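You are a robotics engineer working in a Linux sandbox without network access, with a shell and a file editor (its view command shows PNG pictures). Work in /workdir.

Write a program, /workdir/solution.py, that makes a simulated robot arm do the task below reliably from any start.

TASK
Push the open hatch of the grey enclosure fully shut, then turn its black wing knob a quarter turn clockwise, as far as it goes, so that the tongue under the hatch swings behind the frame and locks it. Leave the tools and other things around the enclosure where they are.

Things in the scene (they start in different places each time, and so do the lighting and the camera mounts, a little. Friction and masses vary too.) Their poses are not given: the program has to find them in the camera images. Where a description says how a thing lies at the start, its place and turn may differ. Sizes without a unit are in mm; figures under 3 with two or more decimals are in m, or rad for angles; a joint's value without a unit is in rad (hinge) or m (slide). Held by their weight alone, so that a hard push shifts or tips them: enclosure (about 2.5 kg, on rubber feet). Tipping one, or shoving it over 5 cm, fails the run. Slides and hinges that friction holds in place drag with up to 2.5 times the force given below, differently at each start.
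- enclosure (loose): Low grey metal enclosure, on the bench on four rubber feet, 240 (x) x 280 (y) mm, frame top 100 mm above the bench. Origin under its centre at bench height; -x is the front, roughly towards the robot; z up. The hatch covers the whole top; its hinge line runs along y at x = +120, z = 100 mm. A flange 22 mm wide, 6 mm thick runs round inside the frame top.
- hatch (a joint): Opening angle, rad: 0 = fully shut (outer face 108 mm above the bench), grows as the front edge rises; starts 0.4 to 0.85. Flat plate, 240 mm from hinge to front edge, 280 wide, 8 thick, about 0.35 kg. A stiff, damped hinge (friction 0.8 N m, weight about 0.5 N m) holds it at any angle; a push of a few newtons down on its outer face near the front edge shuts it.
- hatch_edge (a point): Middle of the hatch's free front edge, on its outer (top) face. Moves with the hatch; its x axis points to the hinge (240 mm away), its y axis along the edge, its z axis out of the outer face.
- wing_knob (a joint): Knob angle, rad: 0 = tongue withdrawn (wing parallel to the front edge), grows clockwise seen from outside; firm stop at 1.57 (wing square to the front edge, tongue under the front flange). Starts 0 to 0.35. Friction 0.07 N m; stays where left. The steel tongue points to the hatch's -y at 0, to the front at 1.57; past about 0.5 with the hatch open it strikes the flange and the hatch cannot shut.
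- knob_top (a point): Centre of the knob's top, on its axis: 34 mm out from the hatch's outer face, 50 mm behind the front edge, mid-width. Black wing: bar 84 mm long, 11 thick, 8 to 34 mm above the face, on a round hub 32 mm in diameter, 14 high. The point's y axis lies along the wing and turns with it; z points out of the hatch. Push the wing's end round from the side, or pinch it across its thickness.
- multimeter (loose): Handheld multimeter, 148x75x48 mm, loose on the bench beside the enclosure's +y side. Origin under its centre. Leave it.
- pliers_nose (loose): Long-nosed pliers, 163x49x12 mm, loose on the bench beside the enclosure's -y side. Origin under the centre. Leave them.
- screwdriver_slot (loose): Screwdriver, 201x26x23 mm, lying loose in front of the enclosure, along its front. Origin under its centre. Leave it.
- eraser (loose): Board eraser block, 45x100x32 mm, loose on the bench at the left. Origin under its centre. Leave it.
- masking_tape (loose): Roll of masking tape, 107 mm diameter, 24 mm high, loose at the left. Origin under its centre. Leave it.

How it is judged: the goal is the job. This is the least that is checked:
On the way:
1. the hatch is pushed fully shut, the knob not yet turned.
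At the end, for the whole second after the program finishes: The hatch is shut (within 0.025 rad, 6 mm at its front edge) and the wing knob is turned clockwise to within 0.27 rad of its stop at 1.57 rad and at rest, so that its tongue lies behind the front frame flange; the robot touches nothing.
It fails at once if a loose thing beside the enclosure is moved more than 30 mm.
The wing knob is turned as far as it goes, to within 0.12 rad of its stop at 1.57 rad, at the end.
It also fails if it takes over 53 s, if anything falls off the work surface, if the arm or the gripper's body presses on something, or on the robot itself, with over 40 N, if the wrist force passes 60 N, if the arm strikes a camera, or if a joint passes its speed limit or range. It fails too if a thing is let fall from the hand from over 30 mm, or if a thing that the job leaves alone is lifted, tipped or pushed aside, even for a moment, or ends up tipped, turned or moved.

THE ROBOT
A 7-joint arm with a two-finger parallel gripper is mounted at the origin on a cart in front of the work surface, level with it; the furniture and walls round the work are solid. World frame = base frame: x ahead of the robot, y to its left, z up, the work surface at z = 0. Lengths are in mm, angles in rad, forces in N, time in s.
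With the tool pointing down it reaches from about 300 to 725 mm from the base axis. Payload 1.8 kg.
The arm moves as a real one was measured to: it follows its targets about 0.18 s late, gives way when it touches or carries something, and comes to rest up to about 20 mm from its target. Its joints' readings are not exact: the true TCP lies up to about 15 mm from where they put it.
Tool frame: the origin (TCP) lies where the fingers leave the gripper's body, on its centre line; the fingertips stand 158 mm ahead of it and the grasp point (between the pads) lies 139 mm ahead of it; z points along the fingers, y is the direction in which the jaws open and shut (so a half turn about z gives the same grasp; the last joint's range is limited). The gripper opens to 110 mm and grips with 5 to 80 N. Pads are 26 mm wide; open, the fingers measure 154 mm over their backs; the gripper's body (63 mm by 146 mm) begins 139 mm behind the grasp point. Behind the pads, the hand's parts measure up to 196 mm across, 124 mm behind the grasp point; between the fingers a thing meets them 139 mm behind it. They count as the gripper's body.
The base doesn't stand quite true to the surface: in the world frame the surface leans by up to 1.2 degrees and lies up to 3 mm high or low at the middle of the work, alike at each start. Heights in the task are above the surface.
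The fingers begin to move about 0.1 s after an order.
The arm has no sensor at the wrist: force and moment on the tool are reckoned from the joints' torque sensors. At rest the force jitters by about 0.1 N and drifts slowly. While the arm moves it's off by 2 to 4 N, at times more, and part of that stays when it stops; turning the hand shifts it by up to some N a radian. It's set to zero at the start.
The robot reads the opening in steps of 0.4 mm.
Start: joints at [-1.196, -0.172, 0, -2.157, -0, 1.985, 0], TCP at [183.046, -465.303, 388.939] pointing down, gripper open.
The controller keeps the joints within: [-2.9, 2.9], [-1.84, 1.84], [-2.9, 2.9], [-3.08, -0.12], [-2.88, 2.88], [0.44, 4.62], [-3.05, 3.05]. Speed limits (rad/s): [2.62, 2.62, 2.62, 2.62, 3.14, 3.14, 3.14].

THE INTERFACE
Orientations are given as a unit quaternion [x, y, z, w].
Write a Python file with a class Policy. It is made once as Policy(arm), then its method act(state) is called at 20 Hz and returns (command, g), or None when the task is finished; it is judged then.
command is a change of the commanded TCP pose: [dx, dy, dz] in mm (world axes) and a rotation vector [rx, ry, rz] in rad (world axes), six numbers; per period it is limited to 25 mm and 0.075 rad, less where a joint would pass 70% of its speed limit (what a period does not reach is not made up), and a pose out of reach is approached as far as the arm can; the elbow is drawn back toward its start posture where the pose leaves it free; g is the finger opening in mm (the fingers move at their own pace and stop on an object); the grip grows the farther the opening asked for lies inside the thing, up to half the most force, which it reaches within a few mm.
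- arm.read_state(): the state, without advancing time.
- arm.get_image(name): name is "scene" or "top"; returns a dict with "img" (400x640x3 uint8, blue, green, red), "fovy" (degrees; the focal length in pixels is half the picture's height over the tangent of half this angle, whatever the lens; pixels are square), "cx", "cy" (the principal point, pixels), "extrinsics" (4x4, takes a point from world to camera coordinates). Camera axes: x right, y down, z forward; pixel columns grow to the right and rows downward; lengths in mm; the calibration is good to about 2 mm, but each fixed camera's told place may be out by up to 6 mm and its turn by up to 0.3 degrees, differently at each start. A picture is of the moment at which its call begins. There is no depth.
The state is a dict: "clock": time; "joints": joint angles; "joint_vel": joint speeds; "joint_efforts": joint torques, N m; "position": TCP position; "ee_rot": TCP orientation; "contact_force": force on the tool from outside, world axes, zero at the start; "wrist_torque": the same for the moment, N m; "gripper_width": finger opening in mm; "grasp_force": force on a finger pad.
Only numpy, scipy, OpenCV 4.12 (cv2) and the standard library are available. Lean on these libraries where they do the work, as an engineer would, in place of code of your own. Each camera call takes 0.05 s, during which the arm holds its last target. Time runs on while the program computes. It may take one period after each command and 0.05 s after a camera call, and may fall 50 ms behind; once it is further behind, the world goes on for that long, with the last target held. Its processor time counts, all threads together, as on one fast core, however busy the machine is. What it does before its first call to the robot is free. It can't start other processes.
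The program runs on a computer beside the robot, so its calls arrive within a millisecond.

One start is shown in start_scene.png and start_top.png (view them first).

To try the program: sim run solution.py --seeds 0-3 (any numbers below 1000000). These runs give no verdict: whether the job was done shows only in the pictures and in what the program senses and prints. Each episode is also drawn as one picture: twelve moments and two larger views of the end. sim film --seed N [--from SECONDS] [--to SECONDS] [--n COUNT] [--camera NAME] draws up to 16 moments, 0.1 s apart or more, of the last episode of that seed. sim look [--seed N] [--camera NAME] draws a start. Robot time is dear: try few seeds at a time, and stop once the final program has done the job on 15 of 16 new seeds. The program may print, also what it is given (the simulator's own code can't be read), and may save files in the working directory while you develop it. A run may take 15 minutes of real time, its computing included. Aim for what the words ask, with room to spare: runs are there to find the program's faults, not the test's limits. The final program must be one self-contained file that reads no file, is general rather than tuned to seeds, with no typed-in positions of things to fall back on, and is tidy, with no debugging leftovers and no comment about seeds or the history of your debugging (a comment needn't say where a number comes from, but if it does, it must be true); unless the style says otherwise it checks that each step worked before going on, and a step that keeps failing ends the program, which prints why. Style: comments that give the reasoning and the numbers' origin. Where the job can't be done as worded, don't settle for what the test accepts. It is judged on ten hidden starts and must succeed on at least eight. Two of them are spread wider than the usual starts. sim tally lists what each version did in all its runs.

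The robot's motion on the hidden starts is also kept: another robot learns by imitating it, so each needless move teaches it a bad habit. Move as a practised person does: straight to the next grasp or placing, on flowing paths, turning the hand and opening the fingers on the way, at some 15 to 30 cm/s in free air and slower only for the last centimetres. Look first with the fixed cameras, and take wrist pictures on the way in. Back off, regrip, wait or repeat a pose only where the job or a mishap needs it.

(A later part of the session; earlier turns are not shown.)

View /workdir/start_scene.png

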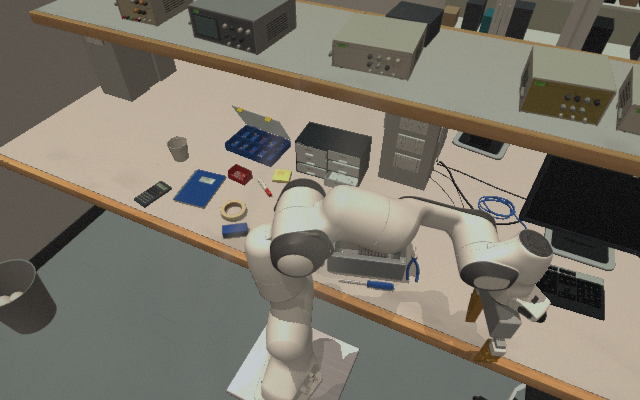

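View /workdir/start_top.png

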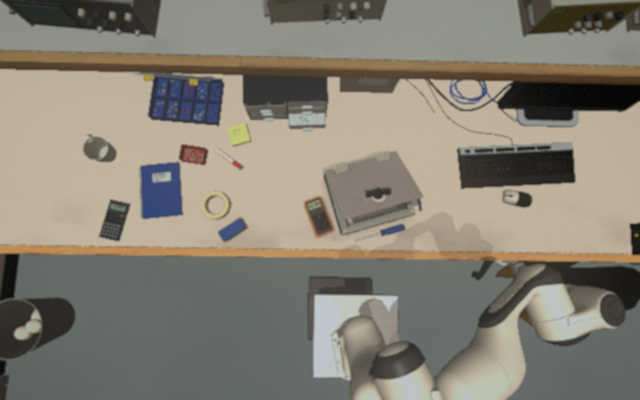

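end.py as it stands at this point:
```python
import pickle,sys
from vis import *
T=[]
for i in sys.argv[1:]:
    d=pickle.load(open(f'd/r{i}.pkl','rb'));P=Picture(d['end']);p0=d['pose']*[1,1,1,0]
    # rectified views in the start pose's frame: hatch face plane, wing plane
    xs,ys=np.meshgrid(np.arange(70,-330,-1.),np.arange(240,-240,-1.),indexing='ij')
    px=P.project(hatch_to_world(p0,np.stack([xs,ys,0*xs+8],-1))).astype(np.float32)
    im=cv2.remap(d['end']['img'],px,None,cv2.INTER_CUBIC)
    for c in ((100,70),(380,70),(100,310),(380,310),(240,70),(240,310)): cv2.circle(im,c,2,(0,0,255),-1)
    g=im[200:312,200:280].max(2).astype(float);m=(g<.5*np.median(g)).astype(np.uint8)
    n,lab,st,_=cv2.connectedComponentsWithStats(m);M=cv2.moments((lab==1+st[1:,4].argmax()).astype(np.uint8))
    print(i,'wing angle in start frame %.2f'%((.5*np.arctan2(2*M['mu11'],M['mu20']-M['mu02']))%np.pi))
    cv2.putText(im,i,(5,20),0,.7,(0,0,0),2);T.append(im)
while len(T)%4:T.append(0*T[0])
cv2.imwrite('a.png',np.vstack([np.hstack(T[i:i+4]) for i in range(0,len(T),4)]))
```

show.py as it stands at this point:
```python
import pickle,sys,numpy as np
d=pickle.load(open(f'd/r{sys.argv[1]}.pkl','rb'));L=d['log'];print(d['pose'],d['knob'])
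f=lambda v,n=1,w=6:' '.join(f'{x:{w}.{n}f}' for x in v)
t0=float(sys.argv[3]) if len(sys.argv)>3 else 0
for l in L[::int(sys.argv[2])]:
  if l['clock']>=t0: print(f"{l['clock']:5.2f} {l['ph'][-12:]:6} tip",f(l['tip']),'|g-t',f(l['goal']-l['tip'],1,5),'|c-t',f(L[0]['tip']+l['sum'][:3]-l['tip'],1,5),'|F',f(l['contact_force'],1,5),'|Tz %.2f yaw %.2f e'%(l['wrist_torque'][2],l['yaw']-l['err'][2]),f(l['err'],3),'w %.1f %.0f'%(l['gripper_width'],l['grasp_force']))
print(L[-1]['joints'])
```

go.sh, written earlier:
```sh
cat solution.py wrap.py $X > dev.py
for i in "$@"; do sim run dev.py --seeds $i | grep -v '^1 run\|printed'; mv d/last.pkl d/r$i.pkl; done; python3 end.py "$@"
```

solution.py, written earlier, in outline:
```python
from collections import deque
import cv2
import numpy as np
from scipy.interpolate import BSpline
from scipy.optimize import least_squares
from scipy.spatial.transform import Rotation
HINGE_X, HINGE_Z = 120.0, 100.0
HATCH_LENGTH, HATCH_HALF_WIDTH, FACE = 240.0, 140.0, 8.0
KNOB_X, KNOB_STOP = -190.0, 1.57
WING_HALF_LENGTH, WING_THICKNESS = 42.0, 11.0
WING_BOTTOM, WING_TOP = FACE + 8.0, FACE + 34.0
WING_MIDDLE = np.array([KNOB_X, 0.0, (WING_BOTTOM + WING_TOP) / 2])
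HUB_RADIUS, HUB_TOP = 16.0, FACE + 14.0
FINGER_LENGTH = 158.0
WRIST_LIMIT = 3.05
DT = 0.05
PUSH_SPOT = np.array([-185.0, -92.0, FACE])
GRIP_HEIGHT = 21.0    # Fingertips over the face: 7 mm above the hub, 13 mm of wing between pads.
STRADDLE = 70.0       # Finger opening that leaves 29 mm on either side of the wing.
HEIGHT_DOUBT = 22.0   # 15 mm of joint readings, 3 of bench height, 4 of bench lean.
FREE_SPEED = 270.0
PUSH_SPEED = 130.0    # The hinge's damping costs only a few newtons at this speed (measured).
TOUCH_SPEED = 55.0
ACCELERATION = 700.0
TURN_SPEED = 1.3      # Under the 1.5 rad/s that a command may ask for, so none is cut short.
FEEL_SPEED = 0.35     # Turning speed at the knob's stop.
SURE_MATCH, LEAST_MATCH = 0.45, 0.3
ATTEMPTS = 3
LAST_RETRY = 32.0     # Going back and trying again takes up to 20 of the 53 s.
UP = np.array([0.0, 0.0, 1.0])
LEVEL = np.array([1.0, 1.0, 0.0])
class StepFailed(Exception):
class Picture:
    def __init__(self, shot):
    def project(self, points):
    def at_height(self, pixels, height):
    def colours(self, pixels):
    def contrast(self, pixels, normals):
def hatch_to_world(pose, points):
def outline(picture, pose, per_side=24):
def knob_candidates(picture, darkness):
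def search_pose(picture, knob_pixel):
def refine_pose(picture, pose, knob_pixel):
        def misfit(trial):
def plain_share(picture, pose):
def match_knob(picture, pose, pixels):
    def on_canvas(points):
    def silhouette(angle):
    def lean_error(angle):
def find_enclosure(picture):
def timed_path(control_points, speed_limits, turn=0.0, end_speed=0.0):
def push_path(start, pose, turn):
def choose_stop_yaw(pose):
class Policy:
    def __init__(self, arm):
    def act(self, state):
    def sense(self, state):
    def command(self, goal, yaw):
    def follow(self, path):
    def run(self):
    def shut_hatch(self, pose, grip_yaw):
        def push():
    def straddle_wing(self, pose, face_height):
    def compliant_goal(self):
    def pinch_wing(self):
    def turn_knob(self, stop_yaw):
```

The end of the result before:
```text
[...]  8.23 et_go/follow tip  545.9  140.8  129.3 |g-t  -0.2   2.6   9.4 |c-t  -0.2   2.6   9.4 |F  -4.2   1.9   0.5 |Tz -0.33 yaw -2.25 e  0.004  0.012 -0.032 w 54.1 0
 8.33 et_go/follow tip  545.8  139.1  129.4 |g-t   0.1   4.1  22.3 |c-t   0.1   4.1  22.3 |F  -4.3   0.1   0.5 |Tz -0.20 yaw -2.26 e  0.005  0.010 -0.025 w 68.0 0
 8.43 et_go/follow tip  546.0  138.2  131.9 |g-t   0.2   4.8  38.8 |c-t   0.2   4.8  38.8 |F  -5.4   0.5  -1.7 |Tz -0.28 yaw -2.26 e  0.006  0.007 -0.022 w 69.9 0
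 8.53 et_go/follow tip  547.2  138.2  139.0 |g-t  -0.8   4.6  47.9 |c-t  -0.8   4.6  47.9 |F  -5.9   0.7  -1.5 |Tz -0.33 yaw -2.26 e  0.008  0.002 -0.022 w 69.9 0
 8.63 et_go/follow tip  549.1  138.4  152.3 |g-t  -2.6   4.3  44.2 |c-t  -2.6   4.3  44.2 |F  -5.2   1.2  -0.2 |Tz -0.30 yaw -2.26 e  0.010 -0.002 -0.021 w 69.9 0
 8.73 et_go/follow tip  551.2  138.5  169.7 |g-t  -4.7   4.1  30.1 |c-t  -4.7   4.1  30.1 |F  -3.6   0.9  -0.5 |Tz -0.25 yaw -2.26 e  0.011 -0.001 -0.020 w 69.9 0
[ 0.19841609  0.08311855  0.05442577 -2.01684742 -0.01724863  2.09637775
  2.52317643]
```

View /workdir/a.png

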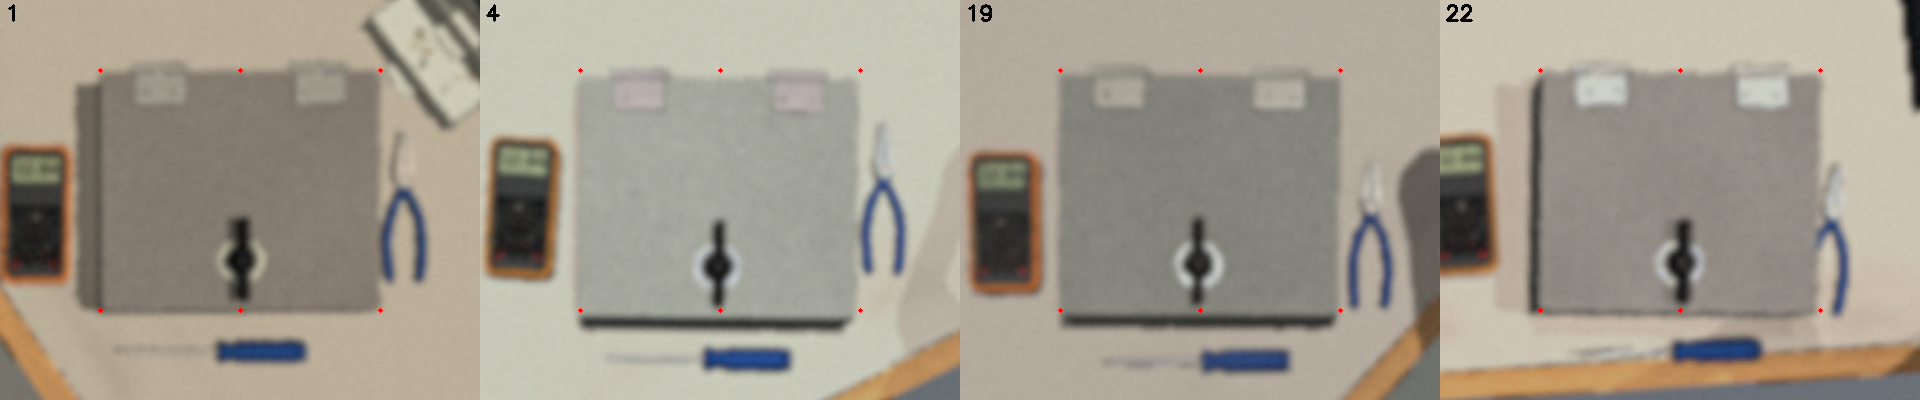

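```bash
cd /workdir; python3 - <<'E'
import pickle,cv2,numpy as np
a=pickle.load(open('d/s4.pkl','rb'))['top']['img'];b=pickle.load(open('d/r4.pkl','rb'))['end']['img']
c=lambda i:cv2.resize(i[135:255,300:440],None,fx=4,fy=4,interpolation=cv2.INTER_CUBIC)
cv2.imwrite('b.png',np.hstack([c(a),c(b),c(cv2.convertScaleAbs(cv2.absdiff(a,b),alpha=3))]))
E
cat > x1.py <<'E'
def find_enclosure(p):
    _F.append(_f(p)); return _F[-1][0]+[-15,15,.03,-.04],_F[-1][1]+.12
E
cat > x2.py <<'E'
def find_enclosure(p):
    _F.append(_f(p)); return _F[-1][0]+[15,-15,-.03,.04],_F[-1][1]-.12
E
cat > x3.py <<'E'
def find_enclosure(p):
    global GRIP_HEIGHT
    _F.append(_f(p)); GRIP_HEIGHT=45 if len(_F)==1 else 21; print(_F[-1]); return _F[-1]
E
X=x1.py bash go.sh 7; X=x2.py bash go.sh 29; X=x3.py bash go.sh 3; python3 end.py 7 29 3
cat > summ.py <<'E'
import pickle,sys,numpy as np
for i in sys.argv[1:]:
    d=pickle.load(open(f'd/r{i}.pkl','rb'));L=d['log'];ph=lambda n:[l for l in L if l['ph'].startswith(n)]
    s,t,g=ph('shut'),ph('turn'),ph('let_go');f=s[-1]['tip'][2];e=[l for l in g if l['clock']>t[-1]['clock']][0]
    print(i,'T %.1f face %.1f grip_h %.1f..%.1f hop %d pinch %d orbit %.0f togo %.3f wmax %.1f Fz_free %.1f Fz_push %.1f q7 %.2f'%(L[-1]['clock'],f,min(l['tip'][2] for l in t)-f,max(l['tip'][2] for l in t)-f,len(ph('strad')),len(ph('pinch')),np.linalg.norm(t[0]['tip']-t[-1]['tip']),(e['yaw']-e['err'][2]-d['pose'][2]+1.57)%np.pi-1.57,max(l['gripper_width'] for l in t),np.mean([l['contact_force'][2] for l in ph('pinch')[:2]]),np.mean([l['contact_force'][2] for l in s if 4<l['tip'][2]-f<25]),L[-1]['joints'][6]))
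E
python3 summ.py 1 4 19 22 7 29 3
```

View /workdir/a.png

View /workdir/b.png

```text
seed 7: ran (23.93 s, 0.23 s of it while the program computed)
  peaks (forces smoothed over 0.04 s; joint_speed as a share of its limit): {'wrist_N': 32.09, 'joint_speed': 0.41}
    Attempt 1 failed: the fingers closed to 28 mm, not on the wing.
    Done: the hatch is shut and the knob is at its stop.
seed 7 drawn, picture: /workdir/pics/film_44_7.png
7 wing angle in start frame 1.58
seed 29: ran (12.31 s, 0.11 s of it while the program computed)
  peaks (forces smoothed over 0.04 s; joint_speed as a share of its limit): {'wrist_N': 19.46, 'joint_speed': 0.42}
    Done: the hatch is shut and the knob is at its stop.
seed 29 drawn, picture: /workdir/pics/film_45_29.png
29 wing angle in start frame 1.58
seed 3: ran (14.2 s, 0.9 s of it while the program computed)
  peaks (forces smoothed over 0.04 s; joint_speed as a share of its limit): {'wrist_N': 17.28, 'joint_speed': 0.53}
    (array([ 5.23527763e+02, -1.31674493e+02,  3.71217099e-03,  5.01535811e-01]), np.float64(0.22000000000000003))
    Attempt 1 failed: the fingers closed to 0 mm, not on the wing.
    Attempt 2 failed: nothing in the top picture looks like the hatch.
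    Attempt 3 failed: nothing in the top picture looks like the hatch.
    Giving up: the hatch is not known to be locked.
seed 3 drawn, picture: /workdir/pics/film_46_3.png
3 wing angle in start frame 0.21
7 wing angle in start frame 1.58
29 wing angle in start frame 1.58
3 wing angle in start frame 0.21
1 T 8.7 face 110.6 grip_h 18.6..19.2 hop 27 pinch 6 orbit 19 togo -0.013 wmax 9.1 Fz_free -0.4 Fz_push 4.5 q7 2.52
4 T 8.6 face 107.0 grip_h 17.3..17.4 hop 27 pinch 6 orbit 7 togo -0.045 wmax 9.1 Fz_free -0.5 Fz_push 4.8 q7 0.54
19 T 8.3 face 107.3 grip_h 18.3..18.4 hop 27 pinch 6 orbit 2 togo -0.030 wmax 9.1 Fz_free -2.1 Fz_push 2.6 q7 0.96
22 T 8.4 face 106.0 grip_h 22.0..22.0 hop 26 pinch 7 orbit 3 togo -0.011 wmax 8.7 Fz_free 1.3 Fz_push 4.6 q7 -0.22
7 T 20.5 face 106.4 grip_h 15.7..15.9 hop 86 pinch 26 orbit 11 togo -0.059 wmax 9.1 Fz_free 6.6 Fz_push 2.6 q7 0.77
29 T 8.9 face 106.3 grip_h 17.7..18.1 hop 27 pinch 6 orbit 4 togo -0.037 wmax 9.1 Fz_free 0.5 Fz_push 6.0 q7 0.51
Traceback (most recent call last):
  File "/workdir/summ.py", line 4, in <module>
    s,t,g=ph('shut'),ph('turn'),ph('let_go');f=s[-1]['tip'][2];e=[l for l in g if l['clock']>t[-1]['clock']][0]
                                                                                             ~^^^^
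IndexError: list index out of range
```

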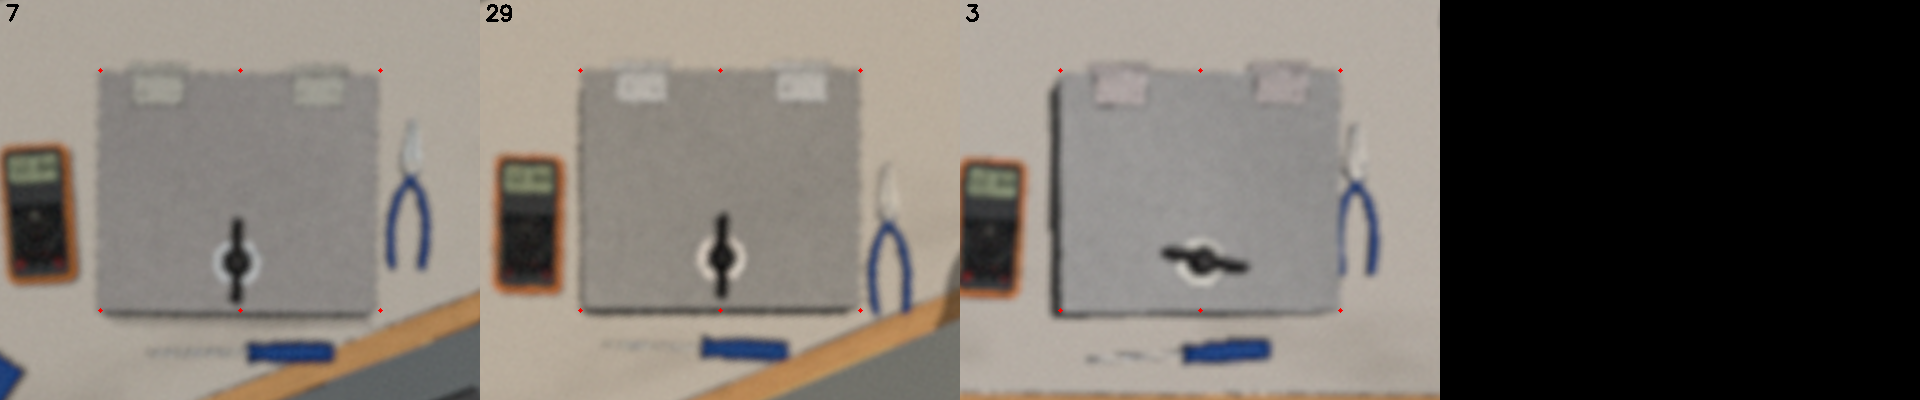

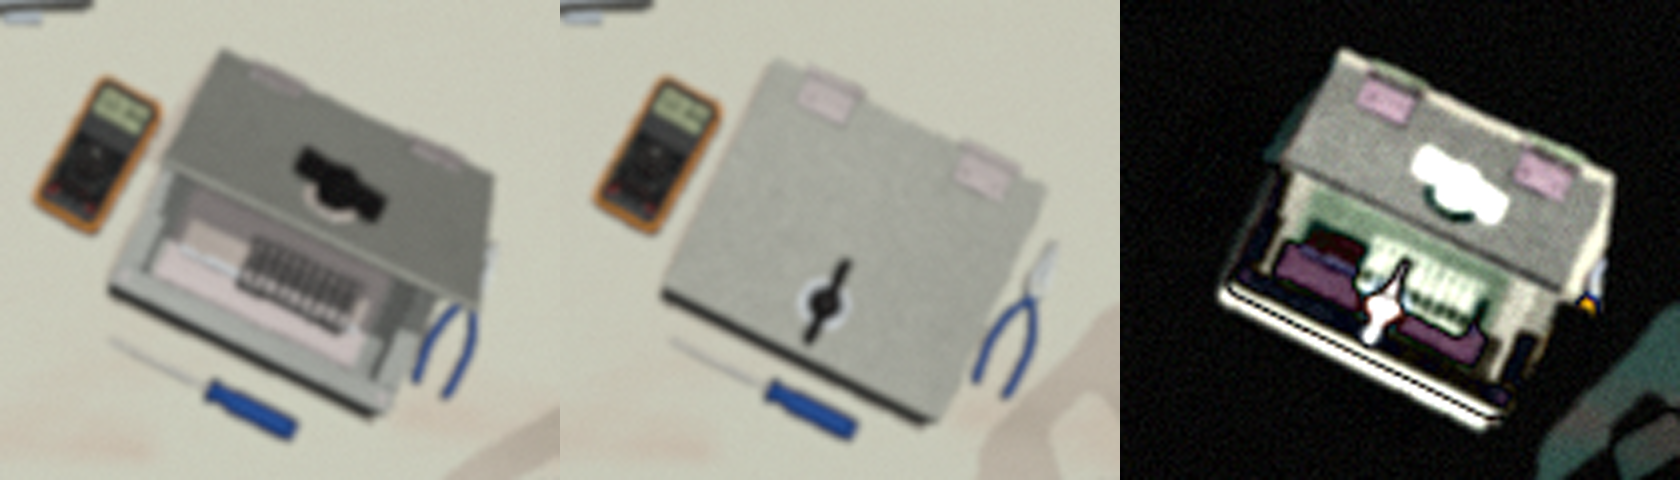

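```bash
cd /workdir; python3 show.py 4 2 2.6 | cut -c1-68,92-200 | head -60; python3 show.py 7 2 2.6 | cut -c1-68,92-200| head -45
python3 - <<'E'
import pickle
from solution import *
for i in (0,1,3,4,7,19,22,29):
    d=pickle.load(open(f'd/r{i}.pkl','rb'));P=Picture(d['end']);w=P.project(hatch_to_world(d['pose']*[1,1,1,0],WING_MIDDLE));print(i,d['pose'].round(2))
    for dk in (.6,.45,.72):
        for px in knob_candidates(P,dk):
            c=px.mean(0)
            if np.linalg.norm(c-w)<6:
                q0=search_pose(P,c);q,s=refine_pose(P,q0,c);print('  ',dk,len(px),q0.round(2).tolist(),q.round(2).tolist(),np.round([s,plain_share(P,q),*match_knob(P,q,px)],2))
E
```

```text
[ 5.48479181e+02 -5.35542415e+01 -4.86526477e-01  8.40567021e-01] 0.
 2.65 shut_hatch tip  514.5 -134.5  276.7 |g-t -13.4   1.9 -36.7 |c-  8.1   1.0   1.3 |Tz 0.36 yaw 0.71 e -0.016 -0.011  0.031 w 0.4 0
 2.75 shut_hatch tip  511.8 -132.7  257.3 |g-t -16.9   3.4 -28.1 |c-  8.9   0.5   3.3 |Tz 0.38 yaw 0.72 e -0.017 -0.016  0.022 w 0.4 3
 2.85 shut_hatch tip  512.8 -132.7  245.6 |g-t -25.3   7.3 -26.2 |c- 10.7  -0.1   5.0 |Tz 0.43 yaw 0.73 e -0.015 -0.007  0.017 w 0.4 2
 2.95 shut_hatch tip  510.9 -131.9  237.2 |g-t -30.5  10.3 -27.9 |c- 10.3  -0.5   5.5 |Tz 0.39 yaw 0.73 e -0.013 -0.003  0.015 w 0.4 3
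 3.05 shut_hatch tip  506.1 -129.5  229.5 |g-t -32.2  11.3 -30.9 |c-  9.7  -0.9   6.1 |Tz 0.37 yaw 0.73 e -0.009 -0.002  0.013 w 0.4 3
 3.15 shut_hatch tip  500.1 -126.0  221.5 |g-t -31.9  10.9 -34.1 |c-  9.9   1.3   6.7 |Tz 0.35 yaw 0.73 e -0.005  0.000  0.009 w 0.4 3
 3.25 shut_hatch tip  493.9 -122.7  212.2 |g-t -30.8  10.1 -36.4 |c- 11.1   1.0   4.9 |Tz 0.44 yaw 0.74 e -0.000  0.003  0.005 w 0.4 3
 3.35 shut_hatch tip  487.9 -119.2  201.7 |g-t -29.0   8.9 -37.9 |c- 12.4   2.3   7.5 |Tz 0.50 yaw 0.74 e  0.003  0.004  0.000 w 0.4 3
 3.45 shut_hatch tip  482.4 -115.9  190.2 |g-t -27.0   7.5 -38.7 |c- 12.5   1.2   6.5 |Tz 0.52 yaw 0.75 e  0.004  0.005 -0.004 w 0.4 3
 3.55 shut_hatch tip  477.4 -113.0  178.0 |g-t -24.8   6.1 -39.0 |c- 11.1   2.3   5.9 |Tz 0.42 yaw 0.75 e  0.004  0.005 -0.006 w 0.4 3
 3.65 shut_hatch tip  473.1 -110.5  165.6 |g-t -22.7   4.8 -39.3 |c- 12.7   4.1   5.2 |Tz 0.50 yaw 0.75 e  0.003  0.006 -0.008 w 0.4 3
 3.75 shut_hatch tip  469.4 -108.7  153.7 |g-t -20.6   3.8 -38.7 |c- 10.4   3.0   5.6 |Tz 0.34 yaw 0.75 e  0.004  0.009 -0.010 w 0.4 3
 3.85 shut_hatch tip  466.1 -107.5  142.4 |g-t -18.1   3.0 -34.4 |c- 11.3   2.7   5.6 |Tz 0.42 yaw 0.75 e  0.005  0.013 -0.011 w 0.4 3
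 3.95 shut_hatch tip  462.9 -106.8  131.7 |g-t -14.9   2.3 -29.2 |c-  9.7   1.3   5.5 |Tz 0.38 yaw 0.75 e  0.004  0.015 -0.011 w 0.4 2
 4.05 shut_hatch tip  459.9 -106.3  122.6 |g-t -11.9   1.8 -25.6 |c- 10.9   1.7   4.3 |Tz 0.43 yaw 0.75 e  0.002  0.013 -0.010 w 0.4 2
 4.15 shut_hatch tip  457.9 -106.0  115.4 |g-t  -9.9   1.5 -23.9 |c-  9.8   0.3   5.3 |Tz 0.38 yaw 0.75 e -0.001  0.010 -0.009 w 0.4 2
 4.25 shut_hatch tip  457.1 -105.8  109.5 |g-t  -9.1   1.3 -23.5 |c- 11.2  -0.0   4.6 |Tz 0.46 yaw 0.75 e -0.003  0.009 -0.008 w 0.4 2
 4.35 shut_hatch tip  457.4 -105.9  106.8 |g-t  -9.4   1.4 -26.3 |c-  5.7   0.9  17.3 |Tz 0.45 yaw 0.75 e -0.004  0.010 -0.007 w 0.4 8
 4.45 traddle_wing tip  457.2 -105.7  106.9 |g-t  -9.2   1.2 -15.2 |F   6.6   0.2  15.5 |Tz 0.46 yaw 0.75 e -0.004  0.011 -0.007 w 0.4 7
 4.55 traddle_wing tip  457.3 -105.7  106.8 |g-t  -9.3   1.2   0.1 |F   6.1   0.5  17.5 |Tz 0.44 yaw 0.75 e -0.005  0.012 -0.007 w 0.4 9
 4.65 traddle_wing tip  457.5 -105.7  108.0 |g-t  -9.4   1.3   2.4 |F   8.1   0.3   2.9 |Tz 0.45 yaw 0.75 e -0.005  0.013 -0.007 w 0.4 1
 4.75 traddle_wing tip  457.5 -105.7  108.1 |g-t  -8.8   2.6  12.5 |F   8.7   0.1   1.9 |Tz 0.42 yaw 0.75 e -0.005  0.013 -0.007 w 0.4 1
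 4.85 traddle_wing tip  457.0 -105.5  108.3 |g-t  -5.6   8.5  27.6 |F   8.6  -0.2   0.8 |Tz 0.41 yaw 0.75 e -0.006  0.012 -0.006 w 0.4 0
 4.95 traddle_wing tip  454.0 -103.9  110.3 |g-t   2.7  18.3  38.1 |F   7.3   0.5  -1.4 |Tz 0.39 yaw 0.75 e -0.009  0.003 -0.008 w 0.4 0
 5.05 traddle_wing tip  453.5  -99.9  118.8 |g-t  10.7  30.5  37.5 |F   7.3   0.7  -1.5 |Tz 0.39 yaw 0.76 e -0.010 -0.005 -0.012 w 0.4 0
 5.15 traddle_wing tip  457.8  -91.9  132.3 |g-t  14.9  40.9  25.3 |F   7.2   0.8  -1.1 |Tz 0.38 yaw 0.76 e -0.009 -0.004 -0.012 w 26.5 0
 5.25 traddle_wing tip  465.3  -78.6  145.6 |g-t  14.7  43.3   7.0 |F   6.7  -0.7   1.6 |Tz 0.37 yaw 0.76 e -0.005  0.002 -0.012 w 61.2 0
 5.35 traddle_wing tip  473.9  -60.7  153.6 |g-t  10.3  34.6  -9.0 |F   7.7  -0.1  -0.3 |Tz 0.39 yaw 0.76 e -0.001  0.010 -0.013 w 68.8 0
 5.45 traddle_wing tip  478.9  -41.9  154.8 |g-t   7.0  19.6 -17.7 |F   9.0   1.4   1.2 |Tz 0.48 yaw 0.76 e  0.001  0.013 -0.015 w 69.9 0
 5.55 traddle_wing tip  478.7  -27.3  149.9 |g-t   7.8   6.3 -18.7 |F   7.2   2.4   0.6 |Tz 0.39 yaw 0.76 e -0.001  0.003 -0.017 w 69.9 0
 5.65 traddle_wing tip  477.9  -20.0  142.3 |g-t   8.7  -0.8 -14.4 |F   7.1   1.3  -0.8 |Tz 0.38 yaw 0.76 e -0.004 -0.008 -0.017 w 69.9 0
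 5.75 traddle_wing tip  478.9  -18.4  134.7 |g-t   7.7  -2.4  -6.8 |F   7.1   2.0  -0.1 |Tz 0.35 yaw 0.76 e -0.008 -0.013 -0.017 w 69.9 0
 5.85 pinch_wing tip  479.6  -18.8  128.6 |g-t   7.0  -2.1  -0.6 |c-  8.4   0.8  -0.1 |Tz 0.43 yaw 0.76 e -0.011 -0.018 -0.015 w 69.9 0
 5.95 pinch_wing tip  479.5  -19.5  125.3 |g-t   7.1  -1.3   2.6 |c-  6.9   0.6   0.1 |Tz 0.36 yaw 0.76 e -0.013 -0.021 -0.013 w 60.9 0
 6.05 pinch_wing tip  486.4  -26.3  125.0 |g-t   0.2   5.5   2.9 |c- 15.5  -3.4  -7.4 |Tz 0.43 yaw 0.76 e -0.002 -0.002 -0.013 w 24.6 4
 6.15 turn_knob tip  489.1  -28.8  124.4 |g-t  -1.4   4.4   3.5 |c-t 7.4  -3.1  -1.6 |Tz 0.43 yaw 0.75 e -0.002  0.003 -0.047 w 8.7 40
 6.25 turn_knob tip  489.1  -29.0  124.4 |g-t  -0.8   2.6   3.5 |c-t 8.0  -0.9  -0.9 |Tz 0.50 yaw 0.75 e -0.001  0.003 -0.136 w 8.7 40
 6.35 turn_knob tip  489.1  -28.9  124.5 |g-t  -0.4   1.4   3.4 |c-t 6.2  -2.3   0.1 |Tz 0.60 yaw 0.72 e -0.001  0.003 -0.237 w 8.7 40
 6.45 turn_knob tip  488.8  -28.7  124.4 |g-t  -0.1   0.6   3.5 |c-t 5.5   1.4   1.0 |Tz 0.53 yaw 0.64 e -0.002  0.002 -0.291 w 8.7 40
 6.55 turn_knob tip  488.5  -28.2  124.3 |g-t   0.2   0.0   3.6 |c-t 3.9   0.8   4.7 |Tz 0.52 yaw 0.54 e -0.002  0.001 -0.313 w 8.7 40
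 6.65 turn_knob tip  488.2  -27.7  124.3 |g-t   0.3  -0.3   3.6 |c-t 4.3  -0.8   3.7 |Tz 0.61 yaw 0.41 e -0.002  0.000 -0.321 w 8.7 40
 6.75 turn_knob tip  488.0  -27.0  124.3 |g-t   0.3  -0.6   3.6 |c-t 5.2   0.7   4.8 |Tz 0.57 yaw 0.29 e -0.002 -0.001 -0.325 w 8.7 40
 6.85 turn_knob tip  487.8  -26.4  124.3 |g-t   0.3  -0.8   3.6 |c-t 3.8   0.7   3.5 |Tz 0.51 yaw 0.16 e -0.002 -0.001 -0.326 w 8.7 40
 6.95 turn_knob tip  487.7  -25.7  124.3 |g-t   0.2  -0.9   3.6 |c-t 2.2   1.0   4.4 |Tz 0.42 yaw 0.03 e -0.002 -0.001 -0.308 w 8.7 40
 7.05 turn_knob tip  487.7  -25.0  124.3 |g-t   0.1  -1.0   3.6 |c-t 1.9   1.5   3.9 |Tz 0.34 yaw -0.10 e -0.002 -0.001 -0.259 w 8.7 40
 7.15 turn_knob tip  487.8  -24.4  124.3 |g-t   0.0  -0.9   3.6 |c-t 3.4   0.3   2.8 |Tz 0.38 yaw -0.21 e -0.002 -0.002 -0.204 w 8.7 40
 7.25 turn_knob tip  487.8  -23.9  124.3 |g-t  -0.0  -0.8   3.6 |c-t 4.5   1.4   1.7 |Tz 0.27 yaw -0.29 e -0.002 -0.002 -0.157 w 8.7 40
 7.35 turn_knob tip  487.9  -23.5  124.4 |g-t  -0.0  -0.7   3.5 |c-t 5.3   1.9   0.0 |Tz 0.18 yaw -0.36 e -0.002 -0.002 -0.128 w 8.7 40
 7.45 turn_knob tip  487.9  -23.3  124.4 |g-t  -0.0  -0.6   3.5 |c-t 5.1   0.4  -2.1 |Tz 0.24 yaw -0.41 e -0.002 -0.001 -0.115 w 8.7 40
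 7.55 turn_knob tip  487.9  -23.1  124.4 |g-t  -0.0  -0.5   3.5 |c-t 5.7   0.5  -2.8 |Tz 0.20 yaw -0.45 e -0.002 -0.001 -0.110 w 8.7 40
 7.65 turn_knob tip  488.0  -22.9  124.4 |g-t  -0.0  -0.4   3.5 |c-t 6.2   0.1  -5.1 |Tz 0.20 yaw -0.48 e -0.002 -0.001 -0.108 w 8.7 40
 7.75 turn_knob tip  488.0  -22.7  124.4 |g-t  -0.1  -0.3   3.5 |c-t 6.7   0.3  -4.6 |Tz 0.41 yaw -0.52 e -0.003 -0.001 -0.109 w 8.7 40
 7.85 let_go tip  488.1  -22.6  124.5 |g-t  -0.1  -0.4   3.4 |c-t  -5   0.1  -3.9 |Tz 0.65 yaw -0.55 e -0.003 -0.001 -0.081 w 9.1 40
 7.95 et_go/follow tip  488.1  -22.7  124.5 |g-t  -0.1  -0.3   4.2 |F   5.3   1.3  -0.6 |Tz -0.05 yaw -0.57 e -0.003 -0.001 -0.053 w 18.5 0
 8.05 et_go/follow tip  488.0  -23.4  124.5 |g-t  -0.1   0.4  10.5 |F   4.2   1.2  -1.1 |Tz -0.09 yaw -0.60 e -0.004 -0.001 -0.030 w 54.4 0
 8.15 et_go/follow tip  488.2  -23.9  124.7 |g-t  -0.2   1.0  22.9 |F   4.1   1.0  -1.4 |Tz -0.07 yaw -0.60 e -0.004 -0.001 -0.022 w 68.0 0
 8.25 et_go/follow tip  489.7  -24.2  126.6 |g-t  -1.6   1.3  39.5 |F   4.4   1.7  -1.2 |Tz -0.13 yaw -0.61 e -0.004  0.001 -0.019 w 69.9 0
 8.35 et_go/follow tip  490.6  -24.2  133.4 |g-t  -2.5   1.4  48.5 |F   3.7   0.8  -1.8 |Tz -0.04 yaw -0.61 e -0.005 -0.002 -0.018 w 69.9 0
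 8.45 et_go/follow tip  491.5  -24.4  147.1 |g-t  -3.5   1.6  44.2 |F   2.5  -0.3  -2.4 |Tz 0.01 yaw -0.61 e -0.005 -0.006 -0.018 w 69.9 0
[ 5.03038750e+02  1.08915193e+02 -3.71249152e-01  8.47713594e-01] 0.
 2.67 shut_hatch tip  444.6    5.1  321.8 |g-t  16.3  26.8 -29.5 |c- -4.1   0.4   1.9 |Tz 0.31 yaw 0.80 e  0.011 -0.010  0.023 w 0.4 0
 2.77 shut_hatch tip  452.1   19.4  312.6 |g-t   6.6  16.8 -41.7 |c- -4.1   1.5   1.5 |Tz 0.30 yaw 0.82 e  0.006 -0.012  0.010 w 0.4 0
 2.88 shut_hatch tip  458.2   29.1  299.8 |g-t  -3.2   8.9 -46.0 |c- -4.1   1.1   2.5 |Tz 0.32 yaw 0.83 e  0.000 -0.012 -0.003 w 0.4 0
 2.98 shut_hatch tip  460.7   34.6  281.4 |g-t -10.0   4.9 -40.7 |c- -5.1   0.8   0.5 |Tz 0.38 yaw 0.84 e -0.003 -0.014 -0.012 w 0.4 0
 3.08 shut_hatch tip  461.0   37.2  262.9 |g-t -15.9   4.4 -33.6 |c- -2.6  -0.4   2.9 |Tz 0.36 yaw 0.85 e -0.004 -0.013 -0.017 w 0.4 2
 3.17 shut_hatch tip  460.5   38.2  250.3 |g-t -22.8   5.9 -31.3 |c- -1.4  -0.9   4.1 |Tz 0.24 yaw 0.85 e -0.005 -0.009 -0.018 w 0.4 2
 3.27 shut_hatch tip  457.6   39.7  239.9 |g-t -27.4   7.1 -31.0 |c- -1.6  -0.6   5.0 |Tz 0.24 yaw 0.85 e -0.006 -0.009 -0.019 w 0.4 3
 3.38 shut_hatch tip  452.3   41.9  230.2 |g-t -29.0   7.4 -32.0 |c- -2.9  -1.2   6.4 |Tz 0.33 yaw 0.85 e -0.005 -0.010 -0.019 w 0.4 3
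 3.48 shut_hatch tip  445.6   44.8  220.8 |g-t -28.4   6.6 -33.7 |c- -2.4  -1.2   6.2 |Tz 0.29 yaw 0.85 e -0.003 -0.011 -0.020 w 0.4 3
 3.58 shut_hatch tip  439.2   47.6  210.9 |g-t -27.3   5.7 -35.3 |c- -4.0   1.4   4.3 |Tz 0.42 yaw 0.85 e  0.001 -0.008 -0.021 w 0.4 3
 3.67 shut_hatch tip  433.3   50.3  200.2 |g-t -25.8   4.6 -36.6 |c- -4.1   1.5   4.2 |Tz 0.44 yaw 0.85 e  0.003 -0.004 -0.022 w 0.4 3
 3.77 shut_hatch tip  427.8   52.8  188.9 |g-t -24.2   3.4 -37.5 |c- -1.9  -0.5   3.5 |Tz 0.30 yaw 0.85 e  0.004 -0.001 -0.022 w 0.4 3
 3.88 shut_hatch tip  423.0   55.0  177.0 |g-t -22.3   2.3 -38.2 |c- -2.3   2.9   4.6 |Tz 0.31 yaw 0.85 e  0.003  0.001 -0.022 w 0.4 3
 3.98 shut_hatch tip  418.8   56.8  165.0 |g-t -20.3   1.3 -38.8 |c- -1.7   2.1   5.4 |Tz 0.31 yaw 0.85 e  0.002  0.003 -0.022 w 0.4 2
 4.08 shut_hatch tip  415.1   58.0  153.6 |g-t -18.3   0.7 -38.6 |c- -2.2   3.0   5.5 |Tz 0.34 yaw 0.85 e  0.003  0.008 -0.022 w 0.4 2
 4.17 shut_hatch tip  412.1   58.8  142.3 |g-t -16.1   0.2 -34.3 |c- -2.6   0.2   4.6 |Tz 0.36 yaw 0.85 e  0.002  0.012 -0.021 w 0.4 2
 4.28 shut_hatch tip  409.2   59.3  131.4 |g-t -13.2  -0.3 -28.9 |c- -2.2   0.1   3.8 |Tz 0.35 yaw 0.85 e  0.001  0.014 -0.020 w 0.4 2
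 4.38 shut_hatch tip  406.5   59.4  122.1 |g-t -10.5  -0.4 -25.1 |c- -1.9   0.7   4.7 |Tz 0.28 yaw 0.85 e -0.002  0.011 -0.018 w 0.4 2
 4.47 shut_hatch tip  404.8   59.4  114.8 |g-t  -8.8  -0.5 -23.3 |c-  0.0   1.7   3.0 |Tz 0.12 yaw 0.84 e -0.005  0.008 -0.016 w 0.4 2
 4.58 shut_hatch tip  404.0   59.6  108.8 |g-t  -8.0  -0.7 -22.8 |c- -3.0   1.3   4.5 |Tz 0.36 yaw 0.84 e -0.008  0.006 -0.014 w 0.4 2
 4.67 shut_hatch tip  404.3   59.7  106.1 |g-t  -8.3  -0.7 -25.6 |c- -8.2   1.9  19.4 |Tz 0.36 yaw 0.84 e -0.011  0.007 -0.012 w 0.4 9
 4.78 traddle_wing tip  404.2   59.7  106.2 |g-t  -8.2  -0.8 -14.5 |F  -6.5   1.3  16.6 |Tz 0.32 yaw 0.84 e -0.011  0.007 -0.011 w 0.4 8
 4.88 traddle_wing tip  404.2   59.8  106.1 |g-t  -8.2  -0.8   0.5 |F  -7.1   1.3  19.4 |Tz 0.33 yaw 0.84 e -0.010  0.008 -0.011 w 0.4 9
 4.97 traddle_wing tip  404.3   59.8  107.3 |g-t  -8.2  -0.4   6.3 |F  -4.3   0.8   4.1 |Tz 0.29 yaw 0.84 e -0.011  0.009 -0.011 w 0.4 1
 5.08 traddle_wing tip  403.8   60.1  107.5 |g-t  -6.7   2.7  19.5 |F  -3.9   0.5   2.7 |Tz 0.30 yaw 0.84 e -0.012  0.008 -0.012 w 0.4 0
 5.17 traddle_wing tip  401.8   60.7  108.0 |g-t  -1.9  11.5  33.8 |F  -4.7   0.6   0.3 |Tz 0.33 yaw 0.84 e -0.013  0.002 -0.012 w 0.4 0
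 5.28 traddle_wing tip  399.2   63.1  113.1 |g-t   5.0  23.8  39.1 |F  -6.2  -0.9  -0.7 |Tz 0.41 yaw 0.84 e -0.014 -0.008 -0.012 w 0.4 0
 5.38 traddle_wing tip  400.6   70.0  125.0 |g-t   9.2  35.7  32.1 |F  -5.5  -0.9  -0.4 |Tz 0.38 yaw 0.84 e -0.014 -0.011 -0.011 w 9.4 0
 5.47 traddle_wing tip  405.2   82.1  139.5 |g-t  10.1  42.2  15.7 |F  -4.6   1.1  -0.5 |Tz 0.34 yaw 0.84 e -0.015 -0.005 -0.010 w 46.1 0
 5.58 traddle_wing tip  411.0   98.6  151.1 |g-t   8.2  39.0  -3.0 |F  -5.9   0.2   1.3 |Tz 0.42 yaw 0.84 e -0.014  0.006 -0.009 w 66.9 0
 5.67 traddle_wing tip  415.0  117.2  156.6 |g-t   6.1  27.1 -16.6 |F  -3.1  -0.7   2.5 |Tz 0.24 yaw 0.84 e -0.013  0.016 -0.010 w 69.6 0
 5.78 traddle_wing tip  414.3  133.2  154.4 |g-t   7.6  13.5 -21.1 |F  -4.5   2.1   1.5 |Tz 0.30 yaw 0.84 e -0.011  0.010 -0.011 w 69.9 0
 5.88 traddle_wing tip  412.4  142.5  146.8 |g-t   9.7   4.8 -18.7 |F  -4.4   2.2   0.6 |Tz 0.27 yaw 0.84 e -0.009 -0.002 -0.013 w 69.9 0
 5.97 traddle_wing tip  413.9  144.6  141.0 |g-t   8.2   2.7 -13.8 |F -16.5  -2.3  23.6 |Tz 0.10 yaw 0.84 e -0.003 -0.008 -0.011 w 69.9 12
 6.08 traddle_wing tip  414.2  144.9  142.1 |g-t   7.9   2.5 -14.8 |F -11.7  -1.6  12.3 |Tz 0.24 yaw 0.83 e -0.002 -0.009 -0.006 w 69.9 6
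 6.17 traddle_wing tip  414.2  144.8  142.0 |g-t   9.4   3.0 -16.3 |F -11.4  -1.5  12.4 |Tz 0.20 yaw 0.83 e -0.002 -0.009 -0.006 w 69.9 6
 6.28 traddle_wing tip  414.2  144.8  142.0 |g-t  12.4   4.0 -19.3 |F -11.3  -1.3  12.6 |Tz 0.22 yaw 0.83 e -0.002 -0.009 -0.006 w 69.9 6
 6.38 traddle_wing tip  414.1  144.8  141.8 |g-t  15.4   5.1 -22.1 |F -12.0  -1.0  14.9 |Tz 0.26 yaw 0.83 e -0.002 -0.010 -0.006 w 69.9 7
 6.47 traddle_wing tip  414.5  144.9  141.6 |g-t  18.1   6.0 -24.9 |F -13.9  -1.8  18.3 |Tz 0.17 yaw 0.83 e -0.001 -0.010 -0.005 w 69.9 8
 6.58 traddle_wing tip  415.0  145.1  141.3 |g-t  20.4   6.7 -27.6 |F -16.7  -2.5  22.2 |Tz 0.04 yaw 0.83 e  0.001 -0.010 -0.003 w 69.9 10
 6.67 traddle_wing tip  415.4  145.2  141.1 |g-t  22.7   7.4 -30.3 |F -17.8  -2.6  25.6 |Tz -0.09 yaw 0.83 e  0.003 -0.010  0.000 w 69.9 12
 6.78 traddle_wing tip  415.8  145.3  140.9 |g-t  24.9   8.1 -33.1 |F -19.8  -3.0  27.2 |Tz -0.14 yaw 0.83 e  0.005 -0.011  0.003 w 69.9 13
 6.88 traddle_wing tip  416.3  145.3  140.7 |g-t  26.8   8.9 -35.9 |F -20.6  -3.5  28.9 |Tz -0.18 yaw 0.82 e  0.007 -0.012  0.005 w 69.9 14
 6.97 traddle_wing tip  419.3  144.8  140.1 |g-t  25.4  10.4 -38.3 |F  -6.6  -1.8   5.3 |Tz 0.37 yaw 0.83 e  0.010 -0.008  0.003 w 69.9 0
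0 [5.8809e+02 8.0880e+01 7.0000e-02 7.8000e-01]
   0.6 89 [566.36, 84.98, 0.04, 0.21] [587.8, 83.86, 0.05, -0.07] [0.89 1.   1.54 0.69]
   0.45 66 [551.51, 86.61, 0.04, 0.36] [553.5, 86.31, 0.04, 0.39] [0.46 1.   1.58 0.46]
1 [5.6796e+02 2.0384e+02 9.6000e-01 4.3000e-01]
   0.6 110 [560.19, 201.48, 0.96, 0.09] [569.31, 202.97, 0.96, -0.08] [0.7  1.   1.54 0.73]
   0.45 84 [564.88, 203.37, 0.96, 0.0] [569.74, 202.83, 0.97, -0.11] [0.71 1.   1.56 0.63]
   0.72 132 [564.38, 202.9, 0.96, 0.0] [568.98, 202.36, 0.97, -0.09] [0.77 1.   1.54 0.73]
3 [ 5.2353e+02 -1.3167e+02  0.0000e+00  5.0000e-01]
   0.6 89 [491.83, -116.74, 0.0, 0.36] [492.36, -118.44, -0.03, 0.4] [0.29 1.   0.22 0.44]
   0.45 62 [491.6, -116.56, 0.0, 0.36] [493.38, -118.86, -0.04, 0.38] [0.32 1.   0.18 0.31]
   0.72 104 [491.9, -116.82, 0.0, 0.36] [493.13, -119.05, -0.04, 0.39] [0.29 1.   0.2  0.51]
4 [ 5.4848e+02 -5.3550e+01 -4.9000e-01  8.4000e-01]
   0.6 92 [543.39, -46.03, -0.48, 0.0] [542.1, -45.04, -0.49, 0.04] [0.86 1.   1.58 0.71]
   0.45 66 [542.1, -45.45, -0.48, 0.0] [542.16, -45.08, -0.49, 0.03] [0.85 1.   1.56 0.51]
   0.72 107 [542.92, -45.84, -0.48, 0.0] [542.17, -45.04, -0.49, 0.03] [0.88 1.   1.58 0.76]
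7 [ 5.0304e+02  1.0892e+02 -3.7000e-01  8.5000e-01]
   0.6 85 [495.85, 116.24, -0.36, 0.09] [502.4, 112.52, -0.38, 0.01] [0.86 1.   1.58 0.7 ]
   0.72 106 [495.64, 116.58, -0.36, 0.09] [502.68, 112.54, -0.38, -0.0] [0.88 1.   1.56 0.77]
19 [568.09 -20.48  -0.82   0.57]
   0.6 76 [563.07, -15.07, -0.84, 0.0] [565.37, -15.25, -0.83, -0.01] [0.91 1.   1.6  0.63]
   0.72 100 [562.93, -14.24, -0.84, 0.0] [565.57, -15.3, -0.83, -0.02] [0.9  1.   1.58 0.79]
22 [ 4.8446e+02 -1.4165e+02 -6.0000e-02  5.5000e-01]
   0.6 94 [480.59, -139.74, -0.08, 0.0] [484.63, -144.11, -0.06, -0.14] [0.77 1.   1.56 0.68]
   0.45 73 [451.31, -122.29, -0.08, 0.39] [450.94, -124.5, -0.11, 0.43] [0.33 1.   1.6  0.46]
   0.72 118 [480.76, -139.73, -0.08, 0.0] [484.64, -143.82, -0.06, -0.13] [0.77 1.   1.58 0.83]
29 [ 4.9894e+02  1.0090e+01 -3.9000e-01  7.9000e-01]
   0.6 92 [493.59, 14.87, -0.36, 0.09] [499.98, 4.72, -0.38, -0.28] [0.84 1.   1.58 0.69]
   0.45 64 [476.77, 21.56, -0.4, 0.3] [471.46, 23.77, -0.42, 0.39] [0.27 1.   1.54 0.46]
```

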